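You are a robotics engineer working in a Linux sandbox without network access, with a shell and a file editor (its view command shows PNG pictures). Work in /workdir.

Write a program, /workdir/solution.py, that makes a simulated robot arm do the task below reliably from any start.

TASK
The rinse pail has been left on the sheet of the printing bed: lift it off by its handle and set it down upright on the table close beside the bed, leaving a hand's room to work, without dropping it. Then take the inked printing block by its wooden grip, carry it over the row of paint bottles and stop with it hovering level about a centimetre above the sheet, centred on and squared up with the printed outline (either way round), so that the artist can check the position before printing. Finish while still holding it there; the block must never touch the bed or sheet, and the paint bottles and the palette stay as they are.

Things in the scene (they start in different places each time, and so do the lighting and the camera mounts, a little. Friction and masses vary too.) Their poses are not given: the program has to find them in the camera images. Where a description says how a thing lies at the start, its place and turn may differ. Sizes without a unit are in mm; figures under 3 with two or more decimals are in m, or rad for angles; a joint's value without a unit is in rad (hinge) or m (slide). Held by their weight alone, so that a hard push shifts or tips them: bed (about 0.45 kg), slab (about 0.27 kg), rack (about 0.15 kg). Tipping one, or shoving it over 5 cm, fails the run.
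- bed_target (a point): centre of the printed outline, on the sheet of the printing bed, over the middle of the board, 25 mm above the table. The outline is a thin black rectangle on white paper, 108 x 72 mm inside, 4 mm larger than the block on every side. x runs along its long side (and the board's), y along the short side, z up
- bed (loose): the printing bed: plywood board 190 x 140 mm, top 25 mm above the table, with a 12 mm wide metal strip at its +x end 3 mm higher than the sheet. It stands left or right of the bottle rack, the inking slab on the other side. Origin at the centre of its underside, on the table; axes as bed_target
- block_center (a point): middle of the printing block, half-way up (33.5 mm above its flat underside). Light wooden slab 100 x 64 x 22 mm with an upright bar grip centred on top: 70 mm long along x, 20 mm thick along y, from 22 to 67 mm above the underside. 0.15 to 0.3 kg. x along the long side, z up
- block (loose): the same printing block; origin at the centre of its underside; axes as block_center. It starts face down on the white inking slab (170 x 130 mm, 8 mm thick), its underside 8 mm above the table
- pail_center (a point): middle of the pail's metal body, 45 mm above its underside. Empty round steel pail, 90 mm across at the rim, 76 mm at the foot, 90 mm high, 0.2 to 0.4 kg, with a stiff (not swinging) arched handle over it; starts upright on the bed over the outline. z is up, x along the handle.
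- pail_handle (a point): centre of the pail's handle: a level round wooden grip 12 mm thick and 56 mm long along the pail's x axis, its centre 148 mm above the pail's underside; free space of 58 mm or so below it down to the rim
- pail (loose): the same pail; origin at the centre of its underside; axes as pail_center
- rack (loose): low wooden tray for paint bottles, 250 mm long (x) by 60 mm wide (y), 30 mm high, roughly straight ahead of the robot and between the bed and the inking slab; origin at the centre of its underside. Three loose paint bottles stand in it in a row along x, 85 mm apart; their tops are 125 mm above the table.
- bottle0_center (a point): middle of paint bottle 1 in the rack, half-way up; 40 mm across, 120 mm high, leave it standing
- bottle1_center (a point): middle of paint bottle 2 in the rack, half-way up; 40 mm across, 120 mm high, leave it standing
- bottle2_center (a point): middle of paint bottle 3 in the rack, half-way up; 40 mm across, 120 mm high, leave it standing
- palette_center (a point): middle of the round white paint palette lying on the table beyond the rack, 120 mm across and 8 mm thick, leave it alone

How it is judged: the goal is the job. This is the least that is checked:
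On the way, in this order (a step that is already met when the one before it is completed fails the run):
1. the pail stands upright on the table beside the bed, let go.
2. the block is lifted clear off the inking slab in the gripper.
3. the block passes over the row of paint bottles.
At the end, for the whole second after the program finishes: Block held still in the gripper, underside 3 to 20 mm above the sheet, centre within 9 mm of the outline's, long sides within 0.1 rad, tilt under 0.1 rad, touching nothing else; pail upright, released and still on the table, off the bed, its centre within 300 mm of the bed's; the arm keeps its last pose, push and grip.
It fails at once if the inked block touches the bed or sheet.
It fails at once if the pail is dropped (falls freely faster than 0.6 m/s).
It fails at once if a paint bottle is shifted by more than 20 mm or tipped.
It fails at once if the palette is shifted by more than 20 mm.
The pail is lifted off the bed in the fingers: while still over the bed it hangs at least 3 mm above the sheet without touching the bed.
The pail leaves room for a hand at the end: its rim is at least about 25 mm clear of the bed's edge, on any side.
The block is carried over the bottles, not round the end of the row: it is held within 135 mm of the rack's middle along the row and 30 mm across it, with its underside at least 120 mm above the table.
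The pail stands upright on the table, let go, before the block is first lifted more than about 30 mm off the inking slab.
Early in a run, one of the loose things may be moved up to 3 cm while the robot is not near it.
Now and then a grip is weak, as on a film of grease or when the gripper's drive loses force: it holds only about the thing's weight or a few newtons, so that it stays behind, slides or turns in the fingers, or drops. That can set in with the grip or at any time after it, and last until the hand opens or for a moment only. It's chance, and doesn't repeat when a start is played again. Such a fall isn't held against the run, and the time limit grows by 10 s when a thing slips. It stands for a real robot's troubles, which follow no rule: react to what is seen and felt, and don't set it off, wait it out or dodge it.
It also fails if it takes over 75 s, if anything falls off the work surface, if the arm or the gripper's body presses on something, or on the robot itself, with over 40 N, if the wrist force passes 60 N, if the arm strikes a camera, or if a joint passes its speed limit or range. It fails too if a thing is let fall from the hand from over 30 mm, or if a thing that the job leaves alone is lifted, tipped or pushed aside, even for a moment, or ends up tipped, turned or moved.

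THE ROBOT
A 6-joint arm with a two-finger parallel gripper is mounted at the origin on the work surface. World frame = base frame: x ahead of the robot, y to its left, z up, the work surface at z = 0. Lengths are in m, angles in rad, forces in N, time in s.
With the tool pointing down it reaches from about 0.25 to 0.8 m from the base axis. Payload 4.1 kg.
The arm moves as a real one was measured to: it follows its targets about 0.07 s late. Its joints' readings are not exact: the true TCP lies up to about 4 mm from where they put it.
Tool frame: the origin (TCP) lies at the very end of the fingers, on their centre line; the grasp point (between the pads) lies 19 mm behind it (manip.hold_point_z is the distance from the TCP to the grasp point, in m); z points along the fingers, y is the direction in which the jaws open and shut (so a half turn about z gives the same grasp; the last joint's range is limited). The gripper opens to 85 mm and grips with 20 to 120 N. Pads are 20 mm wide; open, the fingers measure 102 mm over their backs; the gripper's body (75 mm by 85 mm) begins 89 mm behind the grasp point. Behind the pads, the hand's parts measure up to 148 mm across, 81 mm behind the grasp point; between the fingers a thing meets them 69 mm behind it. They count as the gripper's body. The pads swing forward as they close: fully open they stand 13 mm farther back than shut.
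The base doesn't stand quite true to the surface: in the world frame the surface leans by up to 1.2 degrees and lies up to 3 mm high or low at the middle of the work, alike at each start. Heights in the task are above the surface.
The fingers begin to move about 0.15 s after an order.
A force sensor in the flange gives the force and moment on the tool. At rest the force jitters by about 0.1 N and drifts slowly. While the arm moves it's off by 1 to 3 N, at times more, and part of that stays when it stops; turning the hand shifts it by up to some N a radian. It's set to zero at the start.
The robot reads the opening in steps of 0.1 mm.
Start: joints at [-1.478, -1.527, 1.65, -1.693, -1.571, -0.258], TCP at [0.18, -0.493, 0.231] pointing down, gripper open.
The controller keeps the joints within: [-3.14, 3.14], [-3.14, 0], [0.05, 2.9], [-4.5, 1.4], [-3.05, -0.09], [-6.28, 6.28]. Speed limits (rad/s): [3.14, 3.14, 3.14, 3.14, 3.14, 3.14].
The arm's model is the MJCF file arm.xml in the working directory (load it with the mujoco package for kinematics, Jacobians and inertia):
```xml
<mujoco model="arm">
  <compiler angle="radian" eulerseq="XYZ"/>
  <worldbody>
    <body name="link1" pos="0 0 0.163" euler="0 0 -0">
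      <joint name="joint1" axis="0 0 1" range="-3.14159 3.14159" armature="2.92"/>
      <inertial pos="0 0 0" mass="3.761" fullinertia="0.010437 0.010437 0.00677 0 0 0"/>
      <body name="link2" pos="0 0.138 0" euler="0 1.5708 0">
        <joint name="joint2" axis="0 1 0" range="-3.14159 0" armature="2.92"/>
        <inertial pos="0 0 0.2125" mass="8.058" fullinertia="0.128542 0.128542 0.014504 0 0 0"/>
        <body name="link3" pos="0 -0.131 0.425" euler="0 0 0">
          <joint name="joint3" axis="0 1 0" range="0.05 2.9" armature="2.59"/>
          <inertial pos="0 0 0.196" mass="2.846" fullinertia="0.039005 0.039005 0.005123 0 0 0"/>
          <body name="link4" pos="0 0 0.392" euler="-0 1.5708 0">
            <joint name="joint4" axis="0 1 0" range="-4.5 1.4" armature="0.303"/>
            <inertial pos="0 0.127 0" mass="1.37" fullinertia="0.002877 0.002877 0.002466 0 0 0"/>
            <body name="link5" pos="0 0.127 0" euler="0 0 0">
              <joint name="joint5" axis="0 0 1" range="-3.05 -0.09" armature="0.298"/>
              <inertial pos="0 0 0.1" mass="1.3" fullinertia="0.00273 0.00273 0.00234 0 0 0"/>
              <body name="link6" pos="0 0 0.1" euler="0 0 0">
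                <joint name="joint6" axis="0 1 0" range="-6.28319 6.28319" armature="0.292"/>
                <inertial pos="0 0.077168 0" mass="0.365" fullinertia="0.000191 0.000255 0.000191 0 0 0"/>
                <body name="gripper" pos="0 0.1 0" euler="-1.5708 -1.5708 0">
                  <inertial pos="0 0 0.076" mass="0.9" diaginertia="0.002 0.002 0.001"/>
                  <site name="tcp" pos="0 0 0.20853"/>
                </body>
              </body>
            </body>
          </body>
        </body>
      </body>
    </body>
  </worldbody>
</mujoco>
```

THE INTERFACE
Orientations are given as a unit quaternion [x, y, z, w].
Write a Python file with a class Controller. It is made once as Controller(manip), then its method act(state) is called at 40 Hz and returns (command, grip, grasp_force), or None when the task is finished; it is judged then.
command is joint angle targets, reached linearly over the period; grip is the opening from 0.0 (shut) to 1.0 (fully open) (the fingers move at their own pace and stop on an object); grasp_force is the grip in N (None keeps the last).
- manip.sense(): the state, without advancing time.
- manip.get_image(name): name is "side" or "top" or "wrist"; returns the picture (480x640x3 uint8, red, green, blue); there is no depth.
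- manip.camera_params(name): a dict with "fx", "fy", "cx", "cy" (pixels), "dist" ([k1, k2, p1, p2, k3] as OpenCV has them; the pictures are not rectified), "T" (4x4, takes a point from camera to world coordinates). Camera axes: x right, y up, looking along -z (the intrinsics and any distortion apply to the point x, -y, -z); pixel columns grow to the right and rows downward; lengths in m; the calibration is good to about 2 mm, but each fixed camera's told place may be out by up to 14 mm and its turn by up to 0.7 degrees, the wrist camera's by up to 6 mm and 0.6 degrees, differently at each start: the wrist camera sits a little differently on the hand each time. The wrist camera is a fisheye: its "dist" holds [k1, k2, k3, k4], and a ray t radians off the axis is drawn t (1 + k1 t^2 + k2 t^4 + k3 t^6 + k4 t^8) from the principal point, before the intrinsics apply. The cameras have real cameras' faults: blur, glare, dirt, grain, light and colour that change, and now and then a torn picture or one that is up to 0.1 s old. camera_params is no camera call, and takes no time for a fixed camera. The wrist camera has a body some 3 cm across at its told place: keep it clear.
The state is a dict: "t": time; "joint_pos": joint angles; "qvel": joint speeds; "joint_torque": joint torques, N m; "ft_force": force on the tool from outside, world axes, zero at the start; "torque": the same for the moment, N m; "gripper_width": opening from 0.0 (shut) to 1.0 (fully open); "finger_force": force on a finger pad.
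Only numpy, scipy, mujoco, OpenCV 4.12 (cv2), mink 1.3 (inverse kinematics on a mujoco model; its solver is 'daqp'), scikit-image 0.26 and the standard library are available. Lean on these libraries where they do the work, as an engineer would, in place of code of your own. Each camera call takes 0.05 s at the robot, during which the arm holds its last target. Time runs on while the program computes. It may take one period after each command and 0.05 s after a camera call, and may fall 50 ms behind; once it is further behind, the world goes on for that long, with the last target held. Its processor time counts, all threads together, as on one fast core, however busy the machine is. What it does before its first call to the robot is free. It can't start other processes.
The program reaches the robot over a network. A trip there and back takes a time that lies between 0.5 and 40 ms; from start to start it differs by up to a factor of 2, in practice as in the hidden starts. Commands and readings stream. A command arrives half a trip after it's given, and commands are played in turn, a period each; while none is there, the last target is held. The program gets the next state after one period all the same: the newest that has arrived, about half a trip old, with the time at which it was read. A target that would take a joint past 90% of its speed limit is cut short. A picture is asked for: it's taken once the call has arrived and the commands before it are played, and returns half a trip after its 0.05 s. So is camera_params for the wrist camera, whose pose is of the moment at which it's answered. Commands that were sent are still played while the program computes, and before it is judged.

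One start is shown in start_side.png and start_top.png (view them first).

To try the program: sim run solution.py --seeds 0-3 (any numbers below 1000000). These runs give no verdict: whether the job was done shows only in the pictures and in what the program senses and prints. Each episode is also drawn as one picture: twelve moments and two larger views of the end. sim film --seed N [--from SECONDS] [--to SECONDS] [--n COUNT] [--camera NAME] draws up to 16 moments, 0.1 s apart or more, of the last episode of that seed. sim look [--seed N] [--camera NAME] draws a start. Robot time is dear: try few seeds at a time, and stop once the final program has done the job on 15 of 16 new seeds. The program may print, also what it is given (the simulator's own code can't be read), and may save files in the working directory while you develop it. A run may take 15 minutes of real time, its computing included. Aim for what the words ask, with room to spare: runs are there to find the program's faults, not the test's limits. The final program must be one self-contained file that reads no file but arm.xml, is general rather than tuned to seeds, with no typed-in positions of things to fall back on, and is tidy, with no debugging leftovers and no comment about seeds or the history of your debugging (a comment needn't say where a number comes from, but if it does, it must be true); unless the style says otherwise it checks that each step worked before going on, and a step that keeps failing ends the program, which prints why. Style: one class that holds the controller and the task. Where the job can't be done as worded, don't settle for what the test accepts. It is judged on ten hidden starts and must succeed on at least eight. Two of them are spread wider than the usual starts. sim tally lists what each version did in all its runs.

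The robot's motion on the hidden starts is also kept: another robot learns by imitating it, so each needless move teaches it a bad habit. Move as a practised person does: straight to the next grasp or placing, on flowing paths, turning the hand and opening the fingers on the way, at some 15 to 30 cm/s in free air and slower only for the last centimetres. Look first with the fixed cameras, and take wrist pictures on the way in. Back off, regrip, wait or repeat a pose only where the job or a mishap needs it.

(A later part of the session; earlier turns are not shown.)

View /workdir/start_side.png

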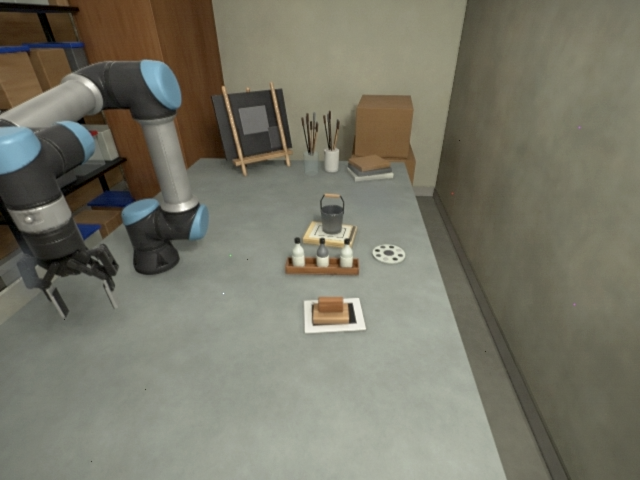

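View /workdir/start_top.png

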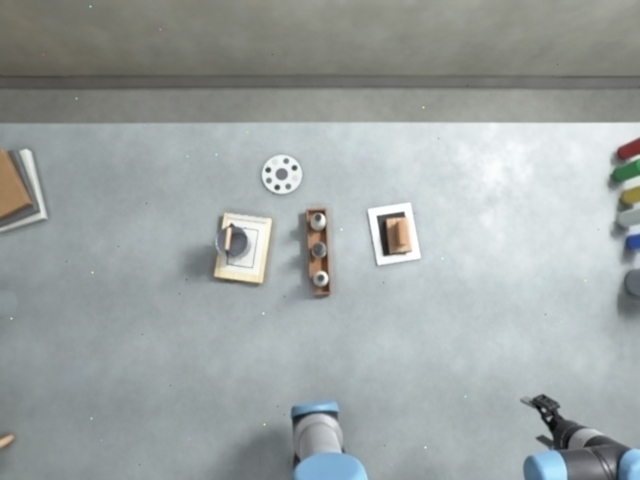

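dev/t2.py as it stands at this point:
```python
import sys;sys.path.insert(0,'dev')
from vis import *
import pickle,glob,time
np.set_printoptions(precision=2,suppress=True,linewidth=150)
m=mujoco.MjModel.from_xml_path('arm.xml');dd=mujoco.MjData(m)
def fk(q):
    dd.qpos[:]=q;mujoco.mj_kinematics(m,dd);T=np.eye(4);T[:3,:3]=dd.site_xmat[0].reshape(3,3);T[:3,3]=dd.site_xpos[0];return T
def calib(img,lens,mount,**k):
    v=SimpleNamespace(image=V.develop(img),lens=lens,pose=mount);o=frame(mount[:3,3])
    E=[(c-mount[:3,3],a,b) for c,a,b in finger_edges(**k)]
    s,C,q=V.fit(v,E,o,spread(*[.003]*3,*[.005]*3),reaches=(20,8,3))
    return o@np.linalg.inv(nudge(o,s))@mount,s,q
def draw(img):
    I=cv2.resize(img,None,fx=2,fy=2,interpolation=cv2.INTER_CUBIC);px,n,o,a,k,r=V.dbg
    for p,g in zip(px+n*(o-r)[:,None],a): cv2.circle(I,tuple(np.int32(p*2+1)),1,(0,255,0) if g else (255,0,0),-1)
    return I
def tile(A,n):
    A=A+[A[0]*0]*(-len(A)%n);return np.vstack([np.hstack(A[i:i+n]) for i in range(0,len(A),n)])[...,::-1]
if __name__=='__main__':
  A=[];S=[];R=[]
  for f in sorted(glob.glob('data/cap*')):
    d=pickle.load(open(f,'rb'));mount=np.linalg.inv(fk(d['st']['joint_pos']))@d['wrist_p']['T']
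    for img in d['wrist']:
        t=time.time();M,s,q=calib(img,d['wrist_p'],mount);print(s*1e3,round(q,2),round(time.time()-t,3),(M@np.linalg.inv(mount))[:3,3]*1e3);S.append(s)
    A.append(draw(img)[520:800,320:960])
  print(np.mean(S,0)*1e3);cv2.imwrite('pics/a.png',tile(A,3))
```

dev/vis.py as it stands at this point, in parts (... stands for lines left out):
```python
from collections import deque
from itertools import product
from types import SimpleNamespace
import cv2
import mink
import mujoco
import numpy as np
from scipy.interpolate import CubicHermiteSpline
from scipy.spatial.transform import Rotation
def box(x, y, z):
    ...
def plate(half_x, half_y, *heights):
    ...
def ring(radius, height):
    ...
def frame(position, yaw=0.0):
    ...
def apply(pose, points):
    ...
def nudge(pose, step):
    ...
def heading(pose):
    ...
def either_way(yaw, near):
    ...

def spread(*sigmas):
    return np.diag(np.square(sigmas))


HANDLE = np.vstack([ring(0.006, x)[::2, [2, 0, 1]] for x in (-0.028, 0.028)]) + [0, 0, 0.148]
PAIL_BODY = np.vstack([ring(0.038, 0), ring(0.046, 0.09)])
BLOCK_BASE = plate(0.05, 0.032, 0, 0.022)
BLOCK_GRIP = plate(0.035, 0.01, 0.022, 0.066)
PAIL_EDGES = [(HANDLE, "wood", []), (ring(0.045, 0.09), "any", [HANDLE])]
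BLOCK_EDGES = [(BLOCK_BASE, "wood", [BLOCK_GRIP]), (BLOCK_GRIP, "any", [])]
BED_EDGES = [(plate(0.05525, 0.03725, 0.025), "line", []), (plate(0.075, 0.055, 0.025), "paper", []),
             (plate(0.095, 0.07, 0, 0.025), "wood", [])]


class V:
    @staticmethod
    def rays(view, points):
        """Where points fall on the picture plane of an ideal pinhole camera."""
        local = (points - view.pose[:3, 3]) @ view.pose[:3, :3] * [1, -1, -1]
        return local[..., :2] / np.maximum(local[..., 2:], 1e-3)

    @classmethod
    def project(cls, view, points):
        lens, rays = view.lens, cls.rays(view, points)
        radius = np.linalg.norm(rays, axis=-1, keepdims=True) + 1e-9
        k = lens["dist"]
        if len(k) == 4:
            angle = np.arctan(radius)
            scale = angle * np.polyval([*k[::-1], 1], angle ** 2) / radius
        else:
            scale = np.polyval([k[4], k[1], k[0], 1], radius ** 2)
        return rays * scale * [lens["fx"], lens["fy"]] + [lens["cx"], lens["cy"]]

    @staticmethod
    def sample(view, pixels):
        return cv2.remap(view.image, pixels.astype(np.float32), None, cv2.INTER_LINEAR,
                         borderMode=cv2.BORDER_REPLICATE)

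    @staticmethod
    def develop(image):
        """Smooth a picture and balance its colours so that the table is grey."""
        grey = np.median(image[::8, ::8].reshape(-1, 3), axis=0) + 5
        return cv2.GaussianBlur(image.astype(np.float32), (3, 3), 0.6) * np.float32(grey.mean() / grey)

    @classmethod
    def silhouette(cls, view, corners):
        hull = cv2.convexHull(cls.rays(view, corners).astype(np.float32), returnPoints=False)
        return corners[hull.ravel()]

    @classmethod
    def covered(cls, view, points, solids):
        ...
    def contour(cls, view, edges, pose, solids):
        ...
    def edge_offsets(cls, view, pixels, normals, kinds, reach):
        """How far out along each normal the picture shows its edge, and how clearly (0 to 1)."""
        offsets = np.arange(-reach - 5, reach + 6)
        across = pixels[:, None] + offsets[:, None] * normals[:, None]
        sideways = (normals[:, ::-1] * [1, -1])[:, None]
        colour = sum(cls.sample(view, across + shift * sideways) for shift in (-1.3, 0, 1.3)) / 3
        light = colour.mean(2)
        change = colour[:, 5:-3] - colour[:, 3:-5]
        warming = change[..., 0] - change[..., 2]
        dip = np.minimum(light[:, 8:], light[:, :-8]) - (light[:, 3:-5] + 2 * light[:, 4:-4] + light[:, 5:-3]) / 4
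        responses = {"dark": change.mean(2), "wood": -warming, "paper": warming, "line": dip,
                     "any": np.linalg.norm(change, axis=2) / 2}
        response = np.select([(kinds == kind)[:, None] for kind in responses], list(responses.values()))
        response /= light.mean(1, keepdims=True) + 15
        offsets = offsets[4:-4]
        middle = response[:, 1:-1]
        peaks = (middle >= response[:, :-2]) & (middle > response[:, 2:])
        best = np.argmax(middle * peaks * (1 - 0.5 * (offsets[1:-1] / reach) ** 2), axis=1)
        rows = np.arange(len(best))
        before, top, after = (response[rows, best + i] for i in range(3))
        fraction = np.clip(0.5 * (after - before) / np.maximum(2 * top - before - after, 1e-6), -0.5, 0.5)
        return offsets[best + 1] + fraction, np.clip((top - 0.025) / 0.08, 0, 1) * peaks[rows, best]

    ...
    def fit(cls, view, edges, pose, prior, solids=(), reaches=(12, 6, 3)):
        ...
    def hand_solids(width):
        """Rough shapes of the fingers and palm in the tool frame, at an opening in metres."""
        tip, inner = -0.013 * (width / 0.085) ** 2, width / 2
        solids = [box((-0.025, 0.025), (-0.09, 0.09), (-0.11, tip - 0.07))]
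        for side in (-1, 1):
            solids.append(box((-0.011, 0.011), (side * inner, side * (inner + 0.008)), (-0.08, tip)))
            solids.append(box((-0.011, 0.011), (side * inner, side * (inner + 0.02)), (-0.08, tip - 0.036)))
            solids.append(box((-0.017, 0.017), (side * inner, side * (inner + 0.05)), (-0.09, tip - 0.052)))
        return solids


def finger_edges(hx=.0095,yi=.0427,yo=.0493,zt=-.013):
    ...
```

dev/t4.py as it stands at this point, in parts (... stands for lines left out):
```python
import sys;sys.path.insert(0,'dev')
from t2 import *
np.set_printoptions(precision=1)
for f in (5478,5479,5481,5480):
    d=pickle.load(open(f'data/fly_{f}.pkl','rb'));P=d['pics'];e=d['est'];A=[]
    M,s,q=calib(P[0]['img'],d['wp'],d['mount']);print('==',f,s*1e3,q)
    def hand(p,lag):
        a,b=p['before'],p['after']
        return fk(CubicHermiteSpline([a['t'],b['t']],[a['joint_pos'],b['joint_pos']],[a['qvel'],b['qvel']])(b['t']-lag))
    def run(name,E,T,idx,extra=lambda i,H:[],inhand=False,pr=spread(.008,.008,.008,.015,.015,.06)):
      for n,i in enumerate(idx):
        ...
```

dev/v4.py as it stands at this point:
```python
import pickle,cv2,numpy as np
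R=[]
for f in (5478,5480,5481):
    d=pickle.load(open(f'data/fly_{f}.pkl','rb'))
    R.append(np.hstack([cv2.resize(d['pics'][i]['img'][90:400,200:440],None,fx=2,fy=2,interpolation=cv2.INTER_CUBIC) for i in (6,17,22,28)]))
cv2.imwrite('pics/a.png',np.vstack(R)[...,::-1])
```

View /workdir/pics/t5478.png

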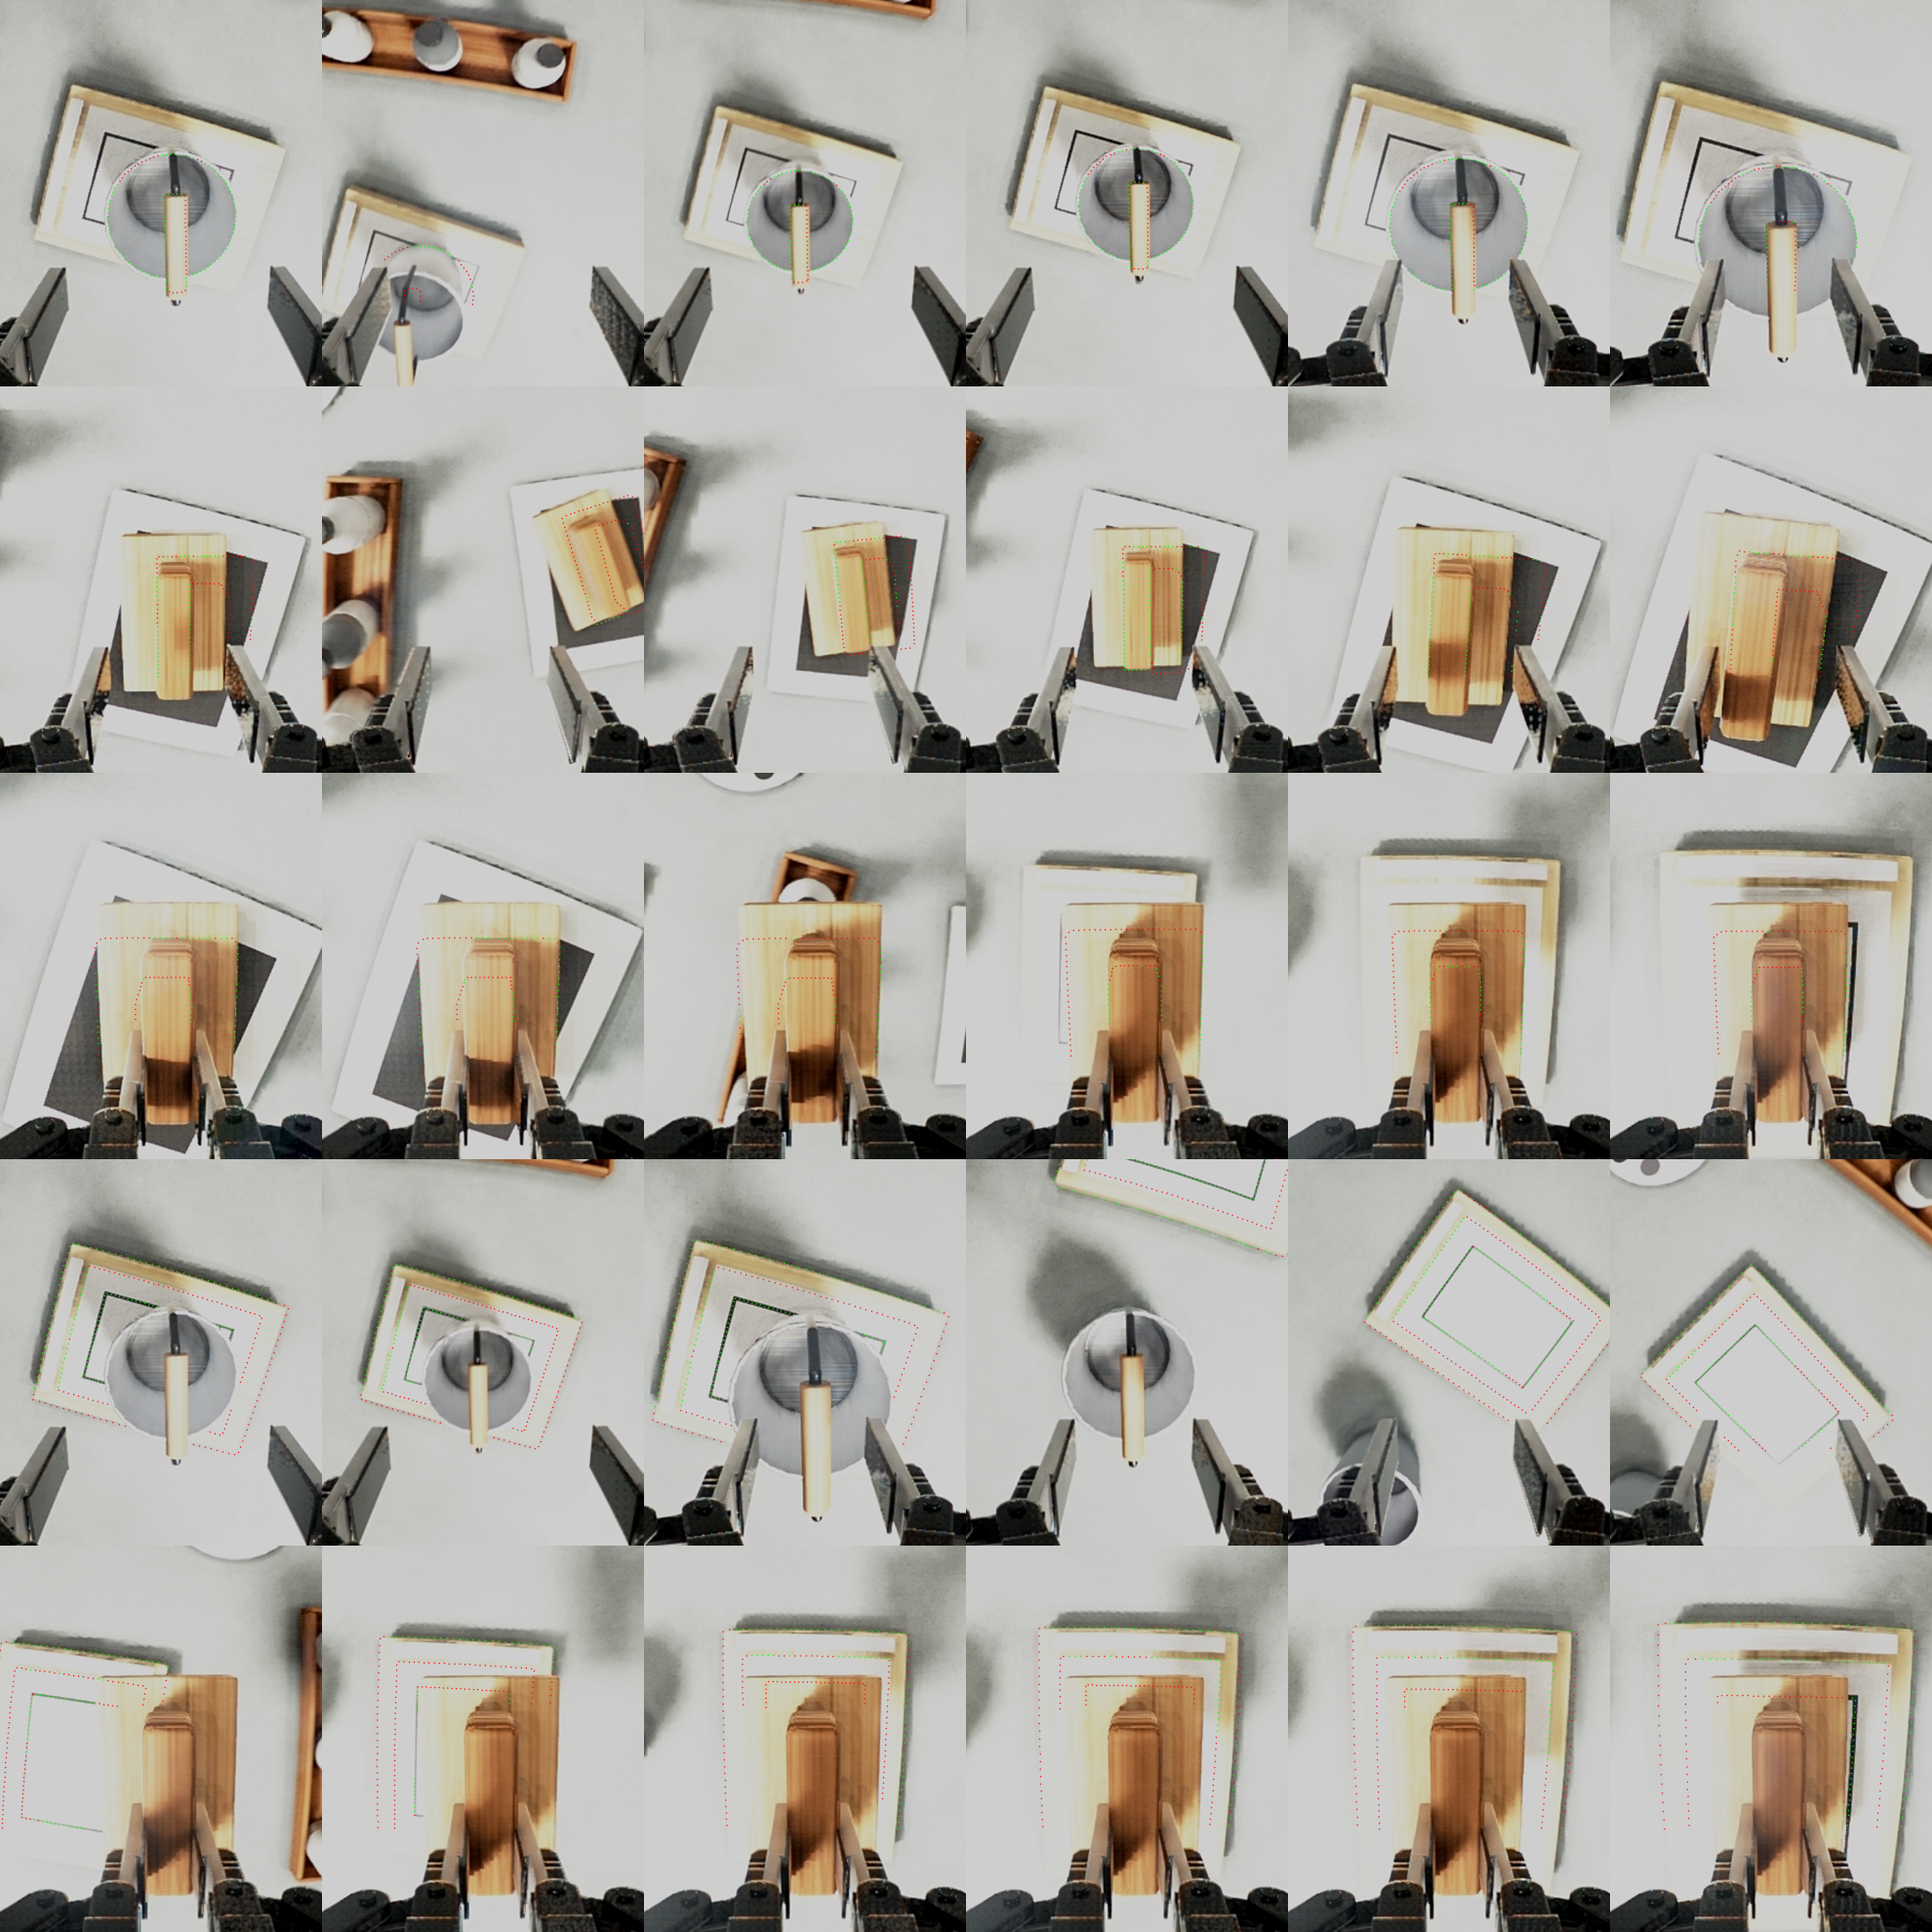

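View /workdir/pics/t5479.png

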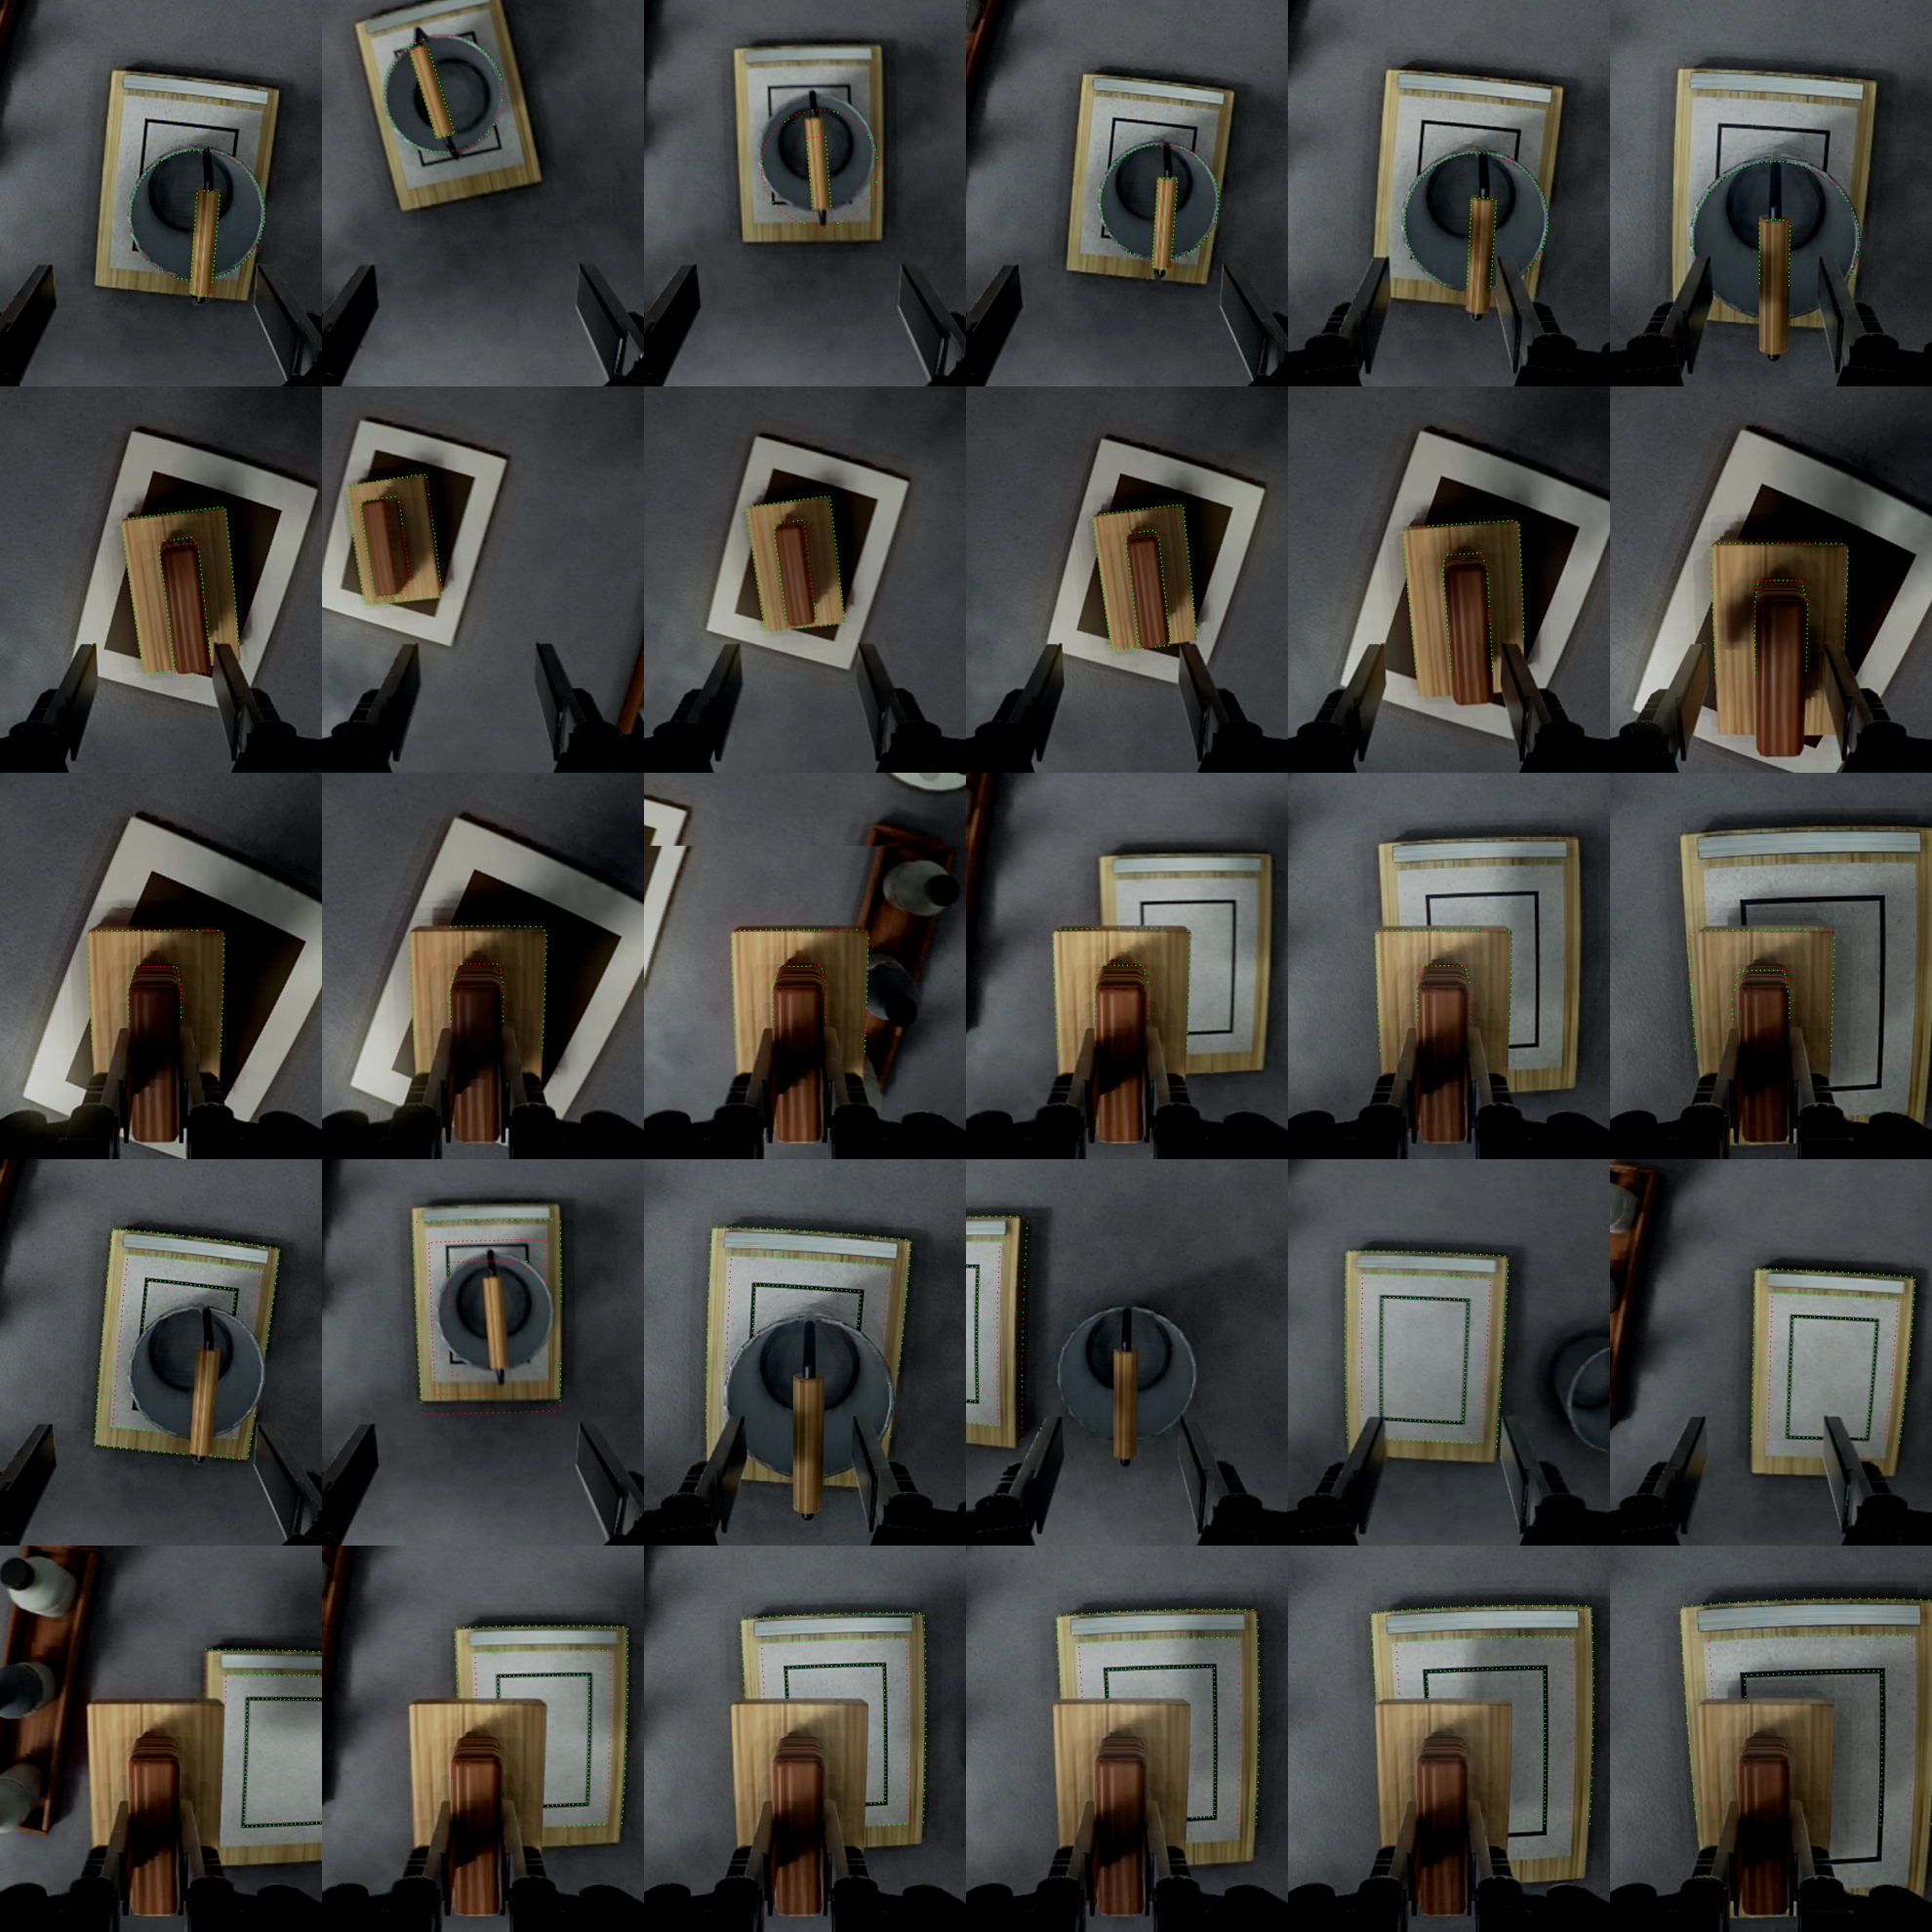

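```bash
cd /workdir; python - <<'E'
s=open('dev/vis.py').read()
a=s.index("        change = colour[:, 5:-3]");b=s.index("        response = np.select")
s=s[:a]+'''        level = light.mean(1, keepdims=True) + 15
        change = colour[:, 5:-3] - colour[:, 3:-5]
        contrast = np.linalg.norm(change, axis=2) / 1.5
        warmth = cls.warmth(colour)
        cooling = (warmth[:, :-8] + warmth[:, 2:-6] - warmth[:, 6:-2] - warmth[:, 8:]) / 2
        dip = np.minimum(light[:, 8:], light[:, :-8]) - (light[:, 3:-5] + 2 * light[:, 4:-4] + light[:, 5:-3]) / 4
        responses = {"dark": change.mean(2), "bright": -change.mean(2), "ink": change.mean(2), "line": dip, "any": contrast,
                     "wood": contrast * np.clip(0.2 + cooling / 0.2, 0, 1),
                     "paper": contrast * np.clip(0.2 - cooling / 0.2, 0, 1)}
'''+s[b:]
s=s.replace("response /= light.mean(1, keepdims=True) + 15","response /= level")
s=s.replace('''    @classmethod
    def silhouette''','''    @staticmethod
    def warmth(colour):
        """How much a colour leans to orange: near 0 for grey, near 1 for wood."""
        red, blue = colour[..., 0], colour[..., 2]
        return np.tanh(4 * (red - blue) / (red + blue + 60))

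    @classmethod
    def silhouette''')
s=s.replace("box((-0.025, 0.025), (-0.09, 0.09), (-0.11, tip - 0.07))","box((-0.02, 0.02), (-0.09, 0.09), (-0.11, -0.086))")
s=s.replace("plate(0.075, 0.055, 0.025)","plate(0.075, 0.058, 0.025)")
s=s.replace("plate(0.05, 0.032, 0, 0.022)","plate(0.05, 0.032, 0.001, 0.020)").replace("0.022, 0.066)","0.022, 0.064)")
s+='''
SLAB_EDGES=[(plate(.085,.065,.007),"any",[]),(plate(.062,.043,.008),"ink",[])]
'''
open('dev/vis.py','w').write(s)
E
cat > dev/t5.py <<'E'
import sys;sys.path.insert(0,'dev')
from t2 import *
A=[]
for f,i,j in ((5479,11,21),(5481,11,21),(5480,23,16),(5478,11,22)):
    d=pickle.load(open(f'data/fly_{f}.pkl','rb'));P=d['pics'];e=d['est'];M,s,q=calib(P[0]['img'],d['wp'],d['mount'])
    row=[]
    for k,c,z in ((i,{5479:(.528,-.248,.274),5481:(.541,.3135,-.25),5480:(.5595,-.185,.05),5478:(.571,.182,-.285)}[f],.025),(16,e['k'][1:],.008)):
        p=P[k];a,b=p['before'],p['after'];H=fk(CubicHermiteSpline([a['t'],b['t']],[a['joint_pos'],b['joint_pos']],[a['qvel'],b['qvel']])(b['t']-.05))
        v=SimpleNamespace(image=p['img'],lens=d['wp'],pose=H@M);g=np.arange(-240,240)*.0005;X,Y=np.meshgrid(g,g)
        row.append(V.sample(v,V.project(v,apply(frame([c[0],c[1],z],c[2]),np.stack([X,Y,0*X],-1)))))
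    A.append(np.vstack(row))
cv2.imwrite('pics/a.png',np.hstack(A)[...,::-1])
E
python dev/t5.py; python dev/t4.py | cut -c1-75
```

View /workdir/pics/a.png

```text
== 5478 [-3.   1.1 -2.9  2.  -2.2 -2.6] 1.0
pail 5 q0.83 n140 5ms [561.6 185.6   2.4] [  -1.6    0.6 -157.5] sd [0.6 1.
pail 2 q0.36 n58 5ms [566.3 180.2  -0.5] [  -1.6    0.6 -159.1] sd [1.7 2.6
pail 3 q0.92 n113 5ms [563.4 187.7  -5.7] [  -1.9    1.  -156.4] sd [0.7 1.
pail 4 q0.86 n125 6ms [562.4 185.5  -0.2] [  -1.9    0.7 -157.8] sd [0.7 1.
pail 6 q0.74 n141 5ms [561.4 185.7   3.5] [  -1.6    0.5 -157.1] sd [0.6 1.
pail 7 q0.75 n136 5ms [560.8 185.8   6.5] [  -1.4   -0.1 -157.2] sd [0.6 0.
block 16 q0.35 n156 5ms [ 606.1 -272.    -5.1] [-0.4  0.5 43.1] sd [0.5 0.6
block 13 q0.34 n144 5ms [ 607.4 -268.7    2.5] [-0.7  0.3 40.6] sd [0.5 1. 
block 14 q0.34 n141 5ms [ 610.2 -279.7  -13.8] [-0.5  1.4 42.5] sd [0.6 0.9
block 15 q0.49 n151 5ms [ 605.7 -269.5   -0.5] [-2.2  2.8 40. ] sd [0.5 0.6
block 17 q0.60 n177 6ms [ 604.9 -270.9   -8.4] [-2.5  3.9 39. ] sd [0.4 0.4
block 18 q0.58 n160 6ms [ 605.7 -268.8    8.9] [ 1.  -0.9 38. ] sd [0.3 0.3
held 19 q0.60 n96 4ms [-4.6  0.4 34.9] [ 0.3 -3.9  0.1] sd [0.4 0.4 1.4] v 
held 20 q0.61 n97 6ms [-4.6  0.6 34.6] [ 0.7 -4.4 -0.2] sd [0.4 0.4 1.3] v 
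held 22 q0.37 n100 5ms [-1.8 -0.5 29.9] [ 0.8 -3.  -0.3] sd [0.7 0.4 1.9] v
held 24 q0.40 n102 5ms [-2.8  1.4 41.5] [ 1.3 -1.9 -0.8] sd [1.3 0.7 2.9] v
held 26 q0.51 n106 5ms [-1.1  1.  40.8] [ 1.2 -1.6 -0.2] sd [0.8 0.6 2.7] v
held 28 q0.37 n90 5ms [-7.6  1.4 31.7] [-0. -6.  1.] sd [1.1 0.9 4.7] v [0.
bed 5 q0.61 n244 6ms [571.1 182.8  -3.2] [  0.1   0.2 -28.4] sd [0.4 0.3 2.
bed 3 q0.58 n245 7ms [572.4 183.5  -4.5] [ -0.    0.3 -28. ] sd [0.6 0.3 2.
bed 7 q0.63 n228 7ms [570.1 182.8  -2.3] [  0.1   0.  -28.5] sd [0.4 0.2 1.
bed 10 q0.59 n188 6ms [570.6 184.   -1.8] [  0.1   0.6 -29.1] sd [0.4 0.4 1
bed 11 q0.54 n326 8ms [571.2 181.9   0.1] [ -0.8   0.6 -28.6] sd [0.3 0.4 1
bed 12 q0.47 n286 7ms [570.5 181.8   0.1] [ -0.3   0.6 -29. ] sd [0.4 0.4 1
bed 23 q0.34 n194 7ms [568.6 183.5  -2.2] [  0.1   0.2 -28.8] sd [0.4 0.9 1
bed 24 q0.31 n181 6ms [569.2 183.5  -2.4] [ -0.    0.3 -28.7] sd [0.5 0.5 2
bed 25 q0.22 n189 6ms [568.4 181.1  -1.1] [  0.2   0.3 -24.3] sd [0.6 1.7 7
bed 26 q0.38 n200 6ms [568.7 184.1  -0.7] [  0.4   0.1 -28.7] sd [0.4 1.3 5
bed 27 q0.44 n190 8ms [568.4 183.8  -2.4] [  0.3   0.2 -28.8] sd [0.4 1.1 4
bed 28 q0.50 n197 7ms [567.5 181.9  -6.8] [  0.1  -0.5 -28.5] sd [0.3 0.8 2
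== 5479 [-2.5 -4.4 -1.5  2.2 -1.5 -0.4] 1.0
pail 5 q0.80 n147 5ms [ 528.9 -254.5   18.8] [-1.2  1.7 33.1] sd [0.9 0.6 1
pail 2 q0.62 n134 5ms [ 532.8 -251.5   15.9] [-2.3  2.3 34. ] sd [1.  0.9 1
pail 3 q0.38 n130 6ms [ 532.4 -249.1   24.2] [-2.   3.3 38.5] sd [1.3 1.2 2
pail 4 q0.87 n130 5ms [ 529.1 -255.5   13.5] [-1.3  2.3 33.6] sd [1.  0.7 1
pail 6 q0.89 n149 6ms [ 529.8 -255.4   15.9] [-2.   1.8 33.3] sd [0.8 0.6 1
pail 7 q0.78 n142 5ms [ 529.6 -254.6   23.6] [-1.7  2.6 33.9] sd [0.8 0.6 1
block 16 q0.89 n175 5ms [539.8 244.    3.5] [ 0.1  1.  35.5] sd [0.3 0.3 1.
block 13 q0.68 n154 6ms [540.1 246.4   1.7] [ 0.7 -0.5 38.8] sd [0.5 0.5 1.
block 14 q0.81 n151 6ms [540.8 244.8   5.9] [-0.2 -0.  35.7] sd [0.4 0.3 1.
block 15 q0.93 n158 5ms [540.2 244.1   3.7] [ 0.4  1.  35.5] sd [0.4 0.3 1.
block 17 q0.93 n180 6ms [539.5 243.8   3.5] [ 0.8  1.3 35.5] sd [0.3 0.3 0.
block 18 q0.86 n141 5ms [538.5 243.3   4. ] [ 0.7  1.2 35.4] sd [0.3 0.2 1.
held 19 q0.87 n102 4ms [-2.2  0.7 42. ] [ 1.8 -1.  -0.1] sd [0.3 0.3 1.1] v
held 20 q0.82 n105 5ms [-0.3  0.6 42.3] [ 0.1 -0.9  0.1] sd [0.3 0.3 1.1] v
held 22 q0.77 n103 5ms [-2.3  0.2 40.3] [3.  0.1 0. ] sd [0.3 0.3 1.2] v [ 
held 24 q0.82 n106 5ms [ 0.1  0.2 40.4] [-0.5  0.5 -0. ] sd [0.3 0.2 1. ] v
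held 26 q0.80 n106 5ms [ 0.1  0.2 40.4] [-0.3  0.5 -0.2] sd [0.3 0.2 1. ] v
held 28 q0.85 n97 5ms [-1.7 -1.4 28.9] [-2.3  1.2 -1.7] sd [0.4 0.3 1.1] v 
bed 5 q1.00 n227 6ms [ 527.8 -248.1   -0.7] [ 0.1  0.3 27.4] sd [0.2 0.3 0.
bed 3 q0.61 n221 7ms [ 529.  -237.1  -27.1] [-0.7  0.2 32.5] sd [0.5 0.4 1.
bed 7 q0.98 n193 7ms [ 527.3 -247.9   -1.2] [ 0.2  0.7 27.4] sd [0.2 0.3 0.
bed 10 q0.97 n331 7ms [ 526.3 -248.2   -0.5] [-0.8  2.5 27.5] sd [0.3 0.4 0
bed 11 q0.99 n312 8ms [ 527.3 -248.     0.2] [ 0.6  1.  28.2] sd [0.3 0.3 0
bed 12 q0.99 n290 7ms [ 528.2 -247.7    0.3] [-0.1  0.1 28.2] sd [0.3 0.3 0
bed 23 q0.96 n228 7ms [ 528.1 -249.2    2.2] [ 0.1 -0.6 26.6] sd [0.3 0.6 1
bed 24 q0.99 n213 7ms [ 527.8 -248.1    0.6] [ 0.1 -0.4 26.6] sd [0.3 0.4 1
bed 25 q1.00 n212 7ms [ 527.4 -247.7   -4. ] [ 0.9  0.3 27.2] sd [0.3 0.3 1
bed 26 q0.98 n205 7ms [ 527.7 -247.8   -1.3] [ 0.1 -0.4 27.7] sd [0.4 0.3 1
bed 27 q0.98 n196 6ms [ 527.8 -247.7   -1. ] [-0.1 -0.6 27.8] sd [0.4 0.3 1
bed 28 q1.00 n193 6ms [ 527.4 -247.4   -0.5] [ 0.3 -0.4 27.6] sd [0.3 0.2 0
== 5481 [-4.2  0.3 -0.2 -0.7 -1.9  0.9] 1.0
pail 5 q0.81 n141 5ms [523.1 307.5  12.6] [ -0.6   1.6 -43.8] sd [0.9 0.7 1
pail 2 q0.71 n100 5ms [525.  312.1  -0.7] [ -0.1   4.2 -42.3] sd [1.1 1.4 2
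pail 3 q0.84 n117 5ms [523.2 306.3   8.6] [ -0.3   3.2 -42.5] sd [1.  1.  1
pail 4 q0.94 n126 5ms [522.9 306.5  10. ] [ -0.4   2.7 -44.2] sd [1.  0.9 1
pail 6 q0.82 n137 5ms [523.7 306.4  14.7] [ -1.    2.3 -43.8] sd [0.8 0.7 1
pail 7 q0.84 n137 5ms [524.3 306.3  16.1] [ -1.6   2.5 -43.9] sd [0.8 0.6 0
block 16 q0.91 n171 5ms [ 566.8 -150.     8.5] [  0.7   1.2 -18.8] sd [0.3 
block 13 q0.44 n153 5ms [ 572.6 -142.6   18.6] [  0.5   1.7 -26.8] sd [0.8 
block 14 q0.72 n144 5ms [ 567.7 -149.9   14.6] [  0.3   1.5 -19. ] sd [0.4 
block 15 q0.73 n156 5ms [ 566.8 -150.5   10. ] [  1.5   4.1 -17.4] sd [0.4 
block 17 q0.92 n166 6ms [ 566.3 -149.9    8.4] [  0.3   1.3 -19. ] sd [0.3 
block 18 q0.84 n130 5ms [ 566.5 -149.6    9.3] [  0.2   1.3 -18.9] sd [0.2 
held 19 q0.88 n105 5ms [ 1.6  0.6 36.6] [-1.1 -0.7  0.4] sd [0.3 0.3 1.1] v
held 20 q0.92 n106 5ms [ 1.8  0.5 37. ] [-1.9 -0.4  0.3] sd [0.3 0.3 1.1] v
held 22 q0.76 n107 6ms [ 1.6  0.7 37.1] [-1.1 -2.4 -0.1] sd [0.3 0.3 1.1] v
held 24 q0.81 n108 5ms [ 1.5  1.2 38.8] [-1.6 -3.3 -0.3] sd [0.3 0.3 1.3] v
held 26 q0.77 n106 5ms [ 1.6  1.1 38.4] [-1.7 -2.9  0.1] sd [0.3 0.3 1.3] v
held 28 q0.93 n107 5ms [ 1.9  0.9 37.3] [-1.9 -2.6 -0.4] sd [0.3 0.2 1. ] v
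bed 5 q0.98 n236 8ms [540.4 313.4  -6.2] [ -0.4   0.3 -24.7] sd [0.3 0.3 0.
bed 3 q0.86 n238 8ms [541.  313.3  -5.4] [ -0.6   0.7 -24.1] sd [0.3 0.3 1.
bed 7 q0.98 n212 7ms [539.9 313.4  -6.2] [ -0.5   0.5 -24.6] sd [0.3 0.2 0.
bed 10 q0.98 n330 8ms [538.8 313.4  -6.7] [ -0.8  -0.3 -24.9] sd [0.4 0.5 1
bed 11 q0.90 n294 7ms [540.  313.7  -4.7] [ -0.1   0.1 -25.6] sd [0.3 0.3 0
bed 12 q0.90 n262 7ms [539.5 313.6  -6.4] [  0.6  -0.4 -25.3] sd [0.3 0.4 1
bed 23 q0.98 n159 6ms [540.  316.5  -9.8] [ -0.7   0.8 -24.3] sd [0.3 0.9 2
bed 24 q0.77 n184 7ms [541.9 320.1  -5.8] [ -0.8   0.8 -24.2] sd [0.5 0.8 3
bed 25 q0.99 n181 8ms [540.  313.4  -7.8] [ -0.5   0.3 -24.7] sd [0.4 0.3 1
bed 26 q0.99 n199 7ms [539.8 313.5 -13.4] [ -0.6   0.4 -24.7] sd [0.3 0.3 0
bed 27 q1.00 n186 7ms [539.6 313.6  -6.8] [ -0.6   0.5 -24.7] sd [0.3 0.2 0
bed 28 q1.00 n152 7ms [539.2 313.6  -6.8] [ -0.6   0.6 -24.7] sd [0.3 0.2 0
== 5480 [ 0.3 -0.2 -3.7  2.  -0.8 -0.9] 1.0
pail 5 q0.68 n152 5ms [ 546.7 -185.2   21.6] [  0.1  -0.8 125.7] sd [0.7 0.
pail 2 q0.83 n136 5ms [ 549.2 -184.5   16.2] [ -0.2   0.3 126.5] sd [0.8 1.
pail 3 q0.50 n126 5ms [ 551.3 -185.5   17. ] [  1.4  -1.  129.9] sd [1.  1.
pail 4 q0.69 n134 5ms [ 548.8 -187.1   15.9] [ -1.3  -0.6 124.7] sd [0.7 1.
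pail 6 q0.62 n151 5ms [ 546.9 -184.5   21.8] [ -0.2  -1.4 125. ] sd [0.7 0.
pail 7 q0.76 n136 7ms [ 547.1 -185.2   22. ] [ -0.3  -0.3 125.3] sd [0.6 0.
block 16 q0.94 n177 5ms [556.1 280.5   3.3] [ 0.2 -1.   8.6] sd [0.3 0.2 0.
block 13 q0.84 n143 5ms [555.9 281.6   1.3] [-0.1 -1.9 10. ] sd [0.6 0.6 2.
block 14 q0.95 n141 5ms [556.2 282.5   2.7] [-0.3 -1.1  8.9] sd [0.4 0.3 1.
block 15 q0.91 n159 5ms [556.3 280.7   3.2] [ 0.1 -1.1  8.7] sd [0.3 0.2 1.
block 17 q0.94 n174 6ms [556.  280.3   3. ] [ 0.4 -0.7  8.9] sd [0.3 0.2 0.
block 18 q0.86 n125 5ms [555.7 280.    3.6] [-0.6 -0.5  7.5] sd [0.2 0.3 1.
bed 5 q1.00 n232 6ms [ 559.7 -185.3   -2.1] [ 0.1 -0.   5.1] sd [0.2 0.3 0.
bed 3 q0.96 n234 7ms [ 568.5 -172.8   -0.3] [-0.2  0.3 13.2] sd [0.2 0.3 0.
bed 7 q0.97 n225 8ms [ 559.6 -184.8   -1.8] [0.4 0.4 5.1] sd [0.2 0.3 0.6] 
bed 10 q0.90 n179 6ms [ 558.6 -184.8   -1.8] [-0.1  0.6  4.8] sd [0.4 0.3 1
bed 11 q0.71 n329 9ms [ 559.6 -182.1    0.1] [ 0.2 -0.1  5.1] sd [0.3 0.3 0
bed 12 q0.78 n273 10ms [ 559.6 -184.7   -0.6] [-0.   1.4  5.4] sd [0.3 0.3 
bed 23 q0.79 n206 7ms [ 559.7 -186.2   -2.5] [-0.4  0.1  4.9] sd [0.3 0.5 1
bed 24 q0.98 n173 6ms [ 559.4 -183.6   -2.4] [-0.3  0.   4.5] sd [0.4 0.4 1
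bed 25 q0.88 n190 6ms [ 559.  -183.2   -9.6] [0.3 0.1 5.1] sd [0.3 0.3 1. ]
bed 26 q0.91 n182 6ms [ 558.9 -182.9  -10.5] [0.2 0.2 5. ] sd [0.3 0.3 0.9]
bed 27 q0.92 n206 7ms [ 558.9 -182.9   -2.9] [0.1 0.5 5.1] sd [0.3 0.2 0.7]
bed 28 q0.93 n203 6ms [ 558.8 -182.8   -2.7] [-0.   0.8  5. ] sd [0.3 0.2 0
```

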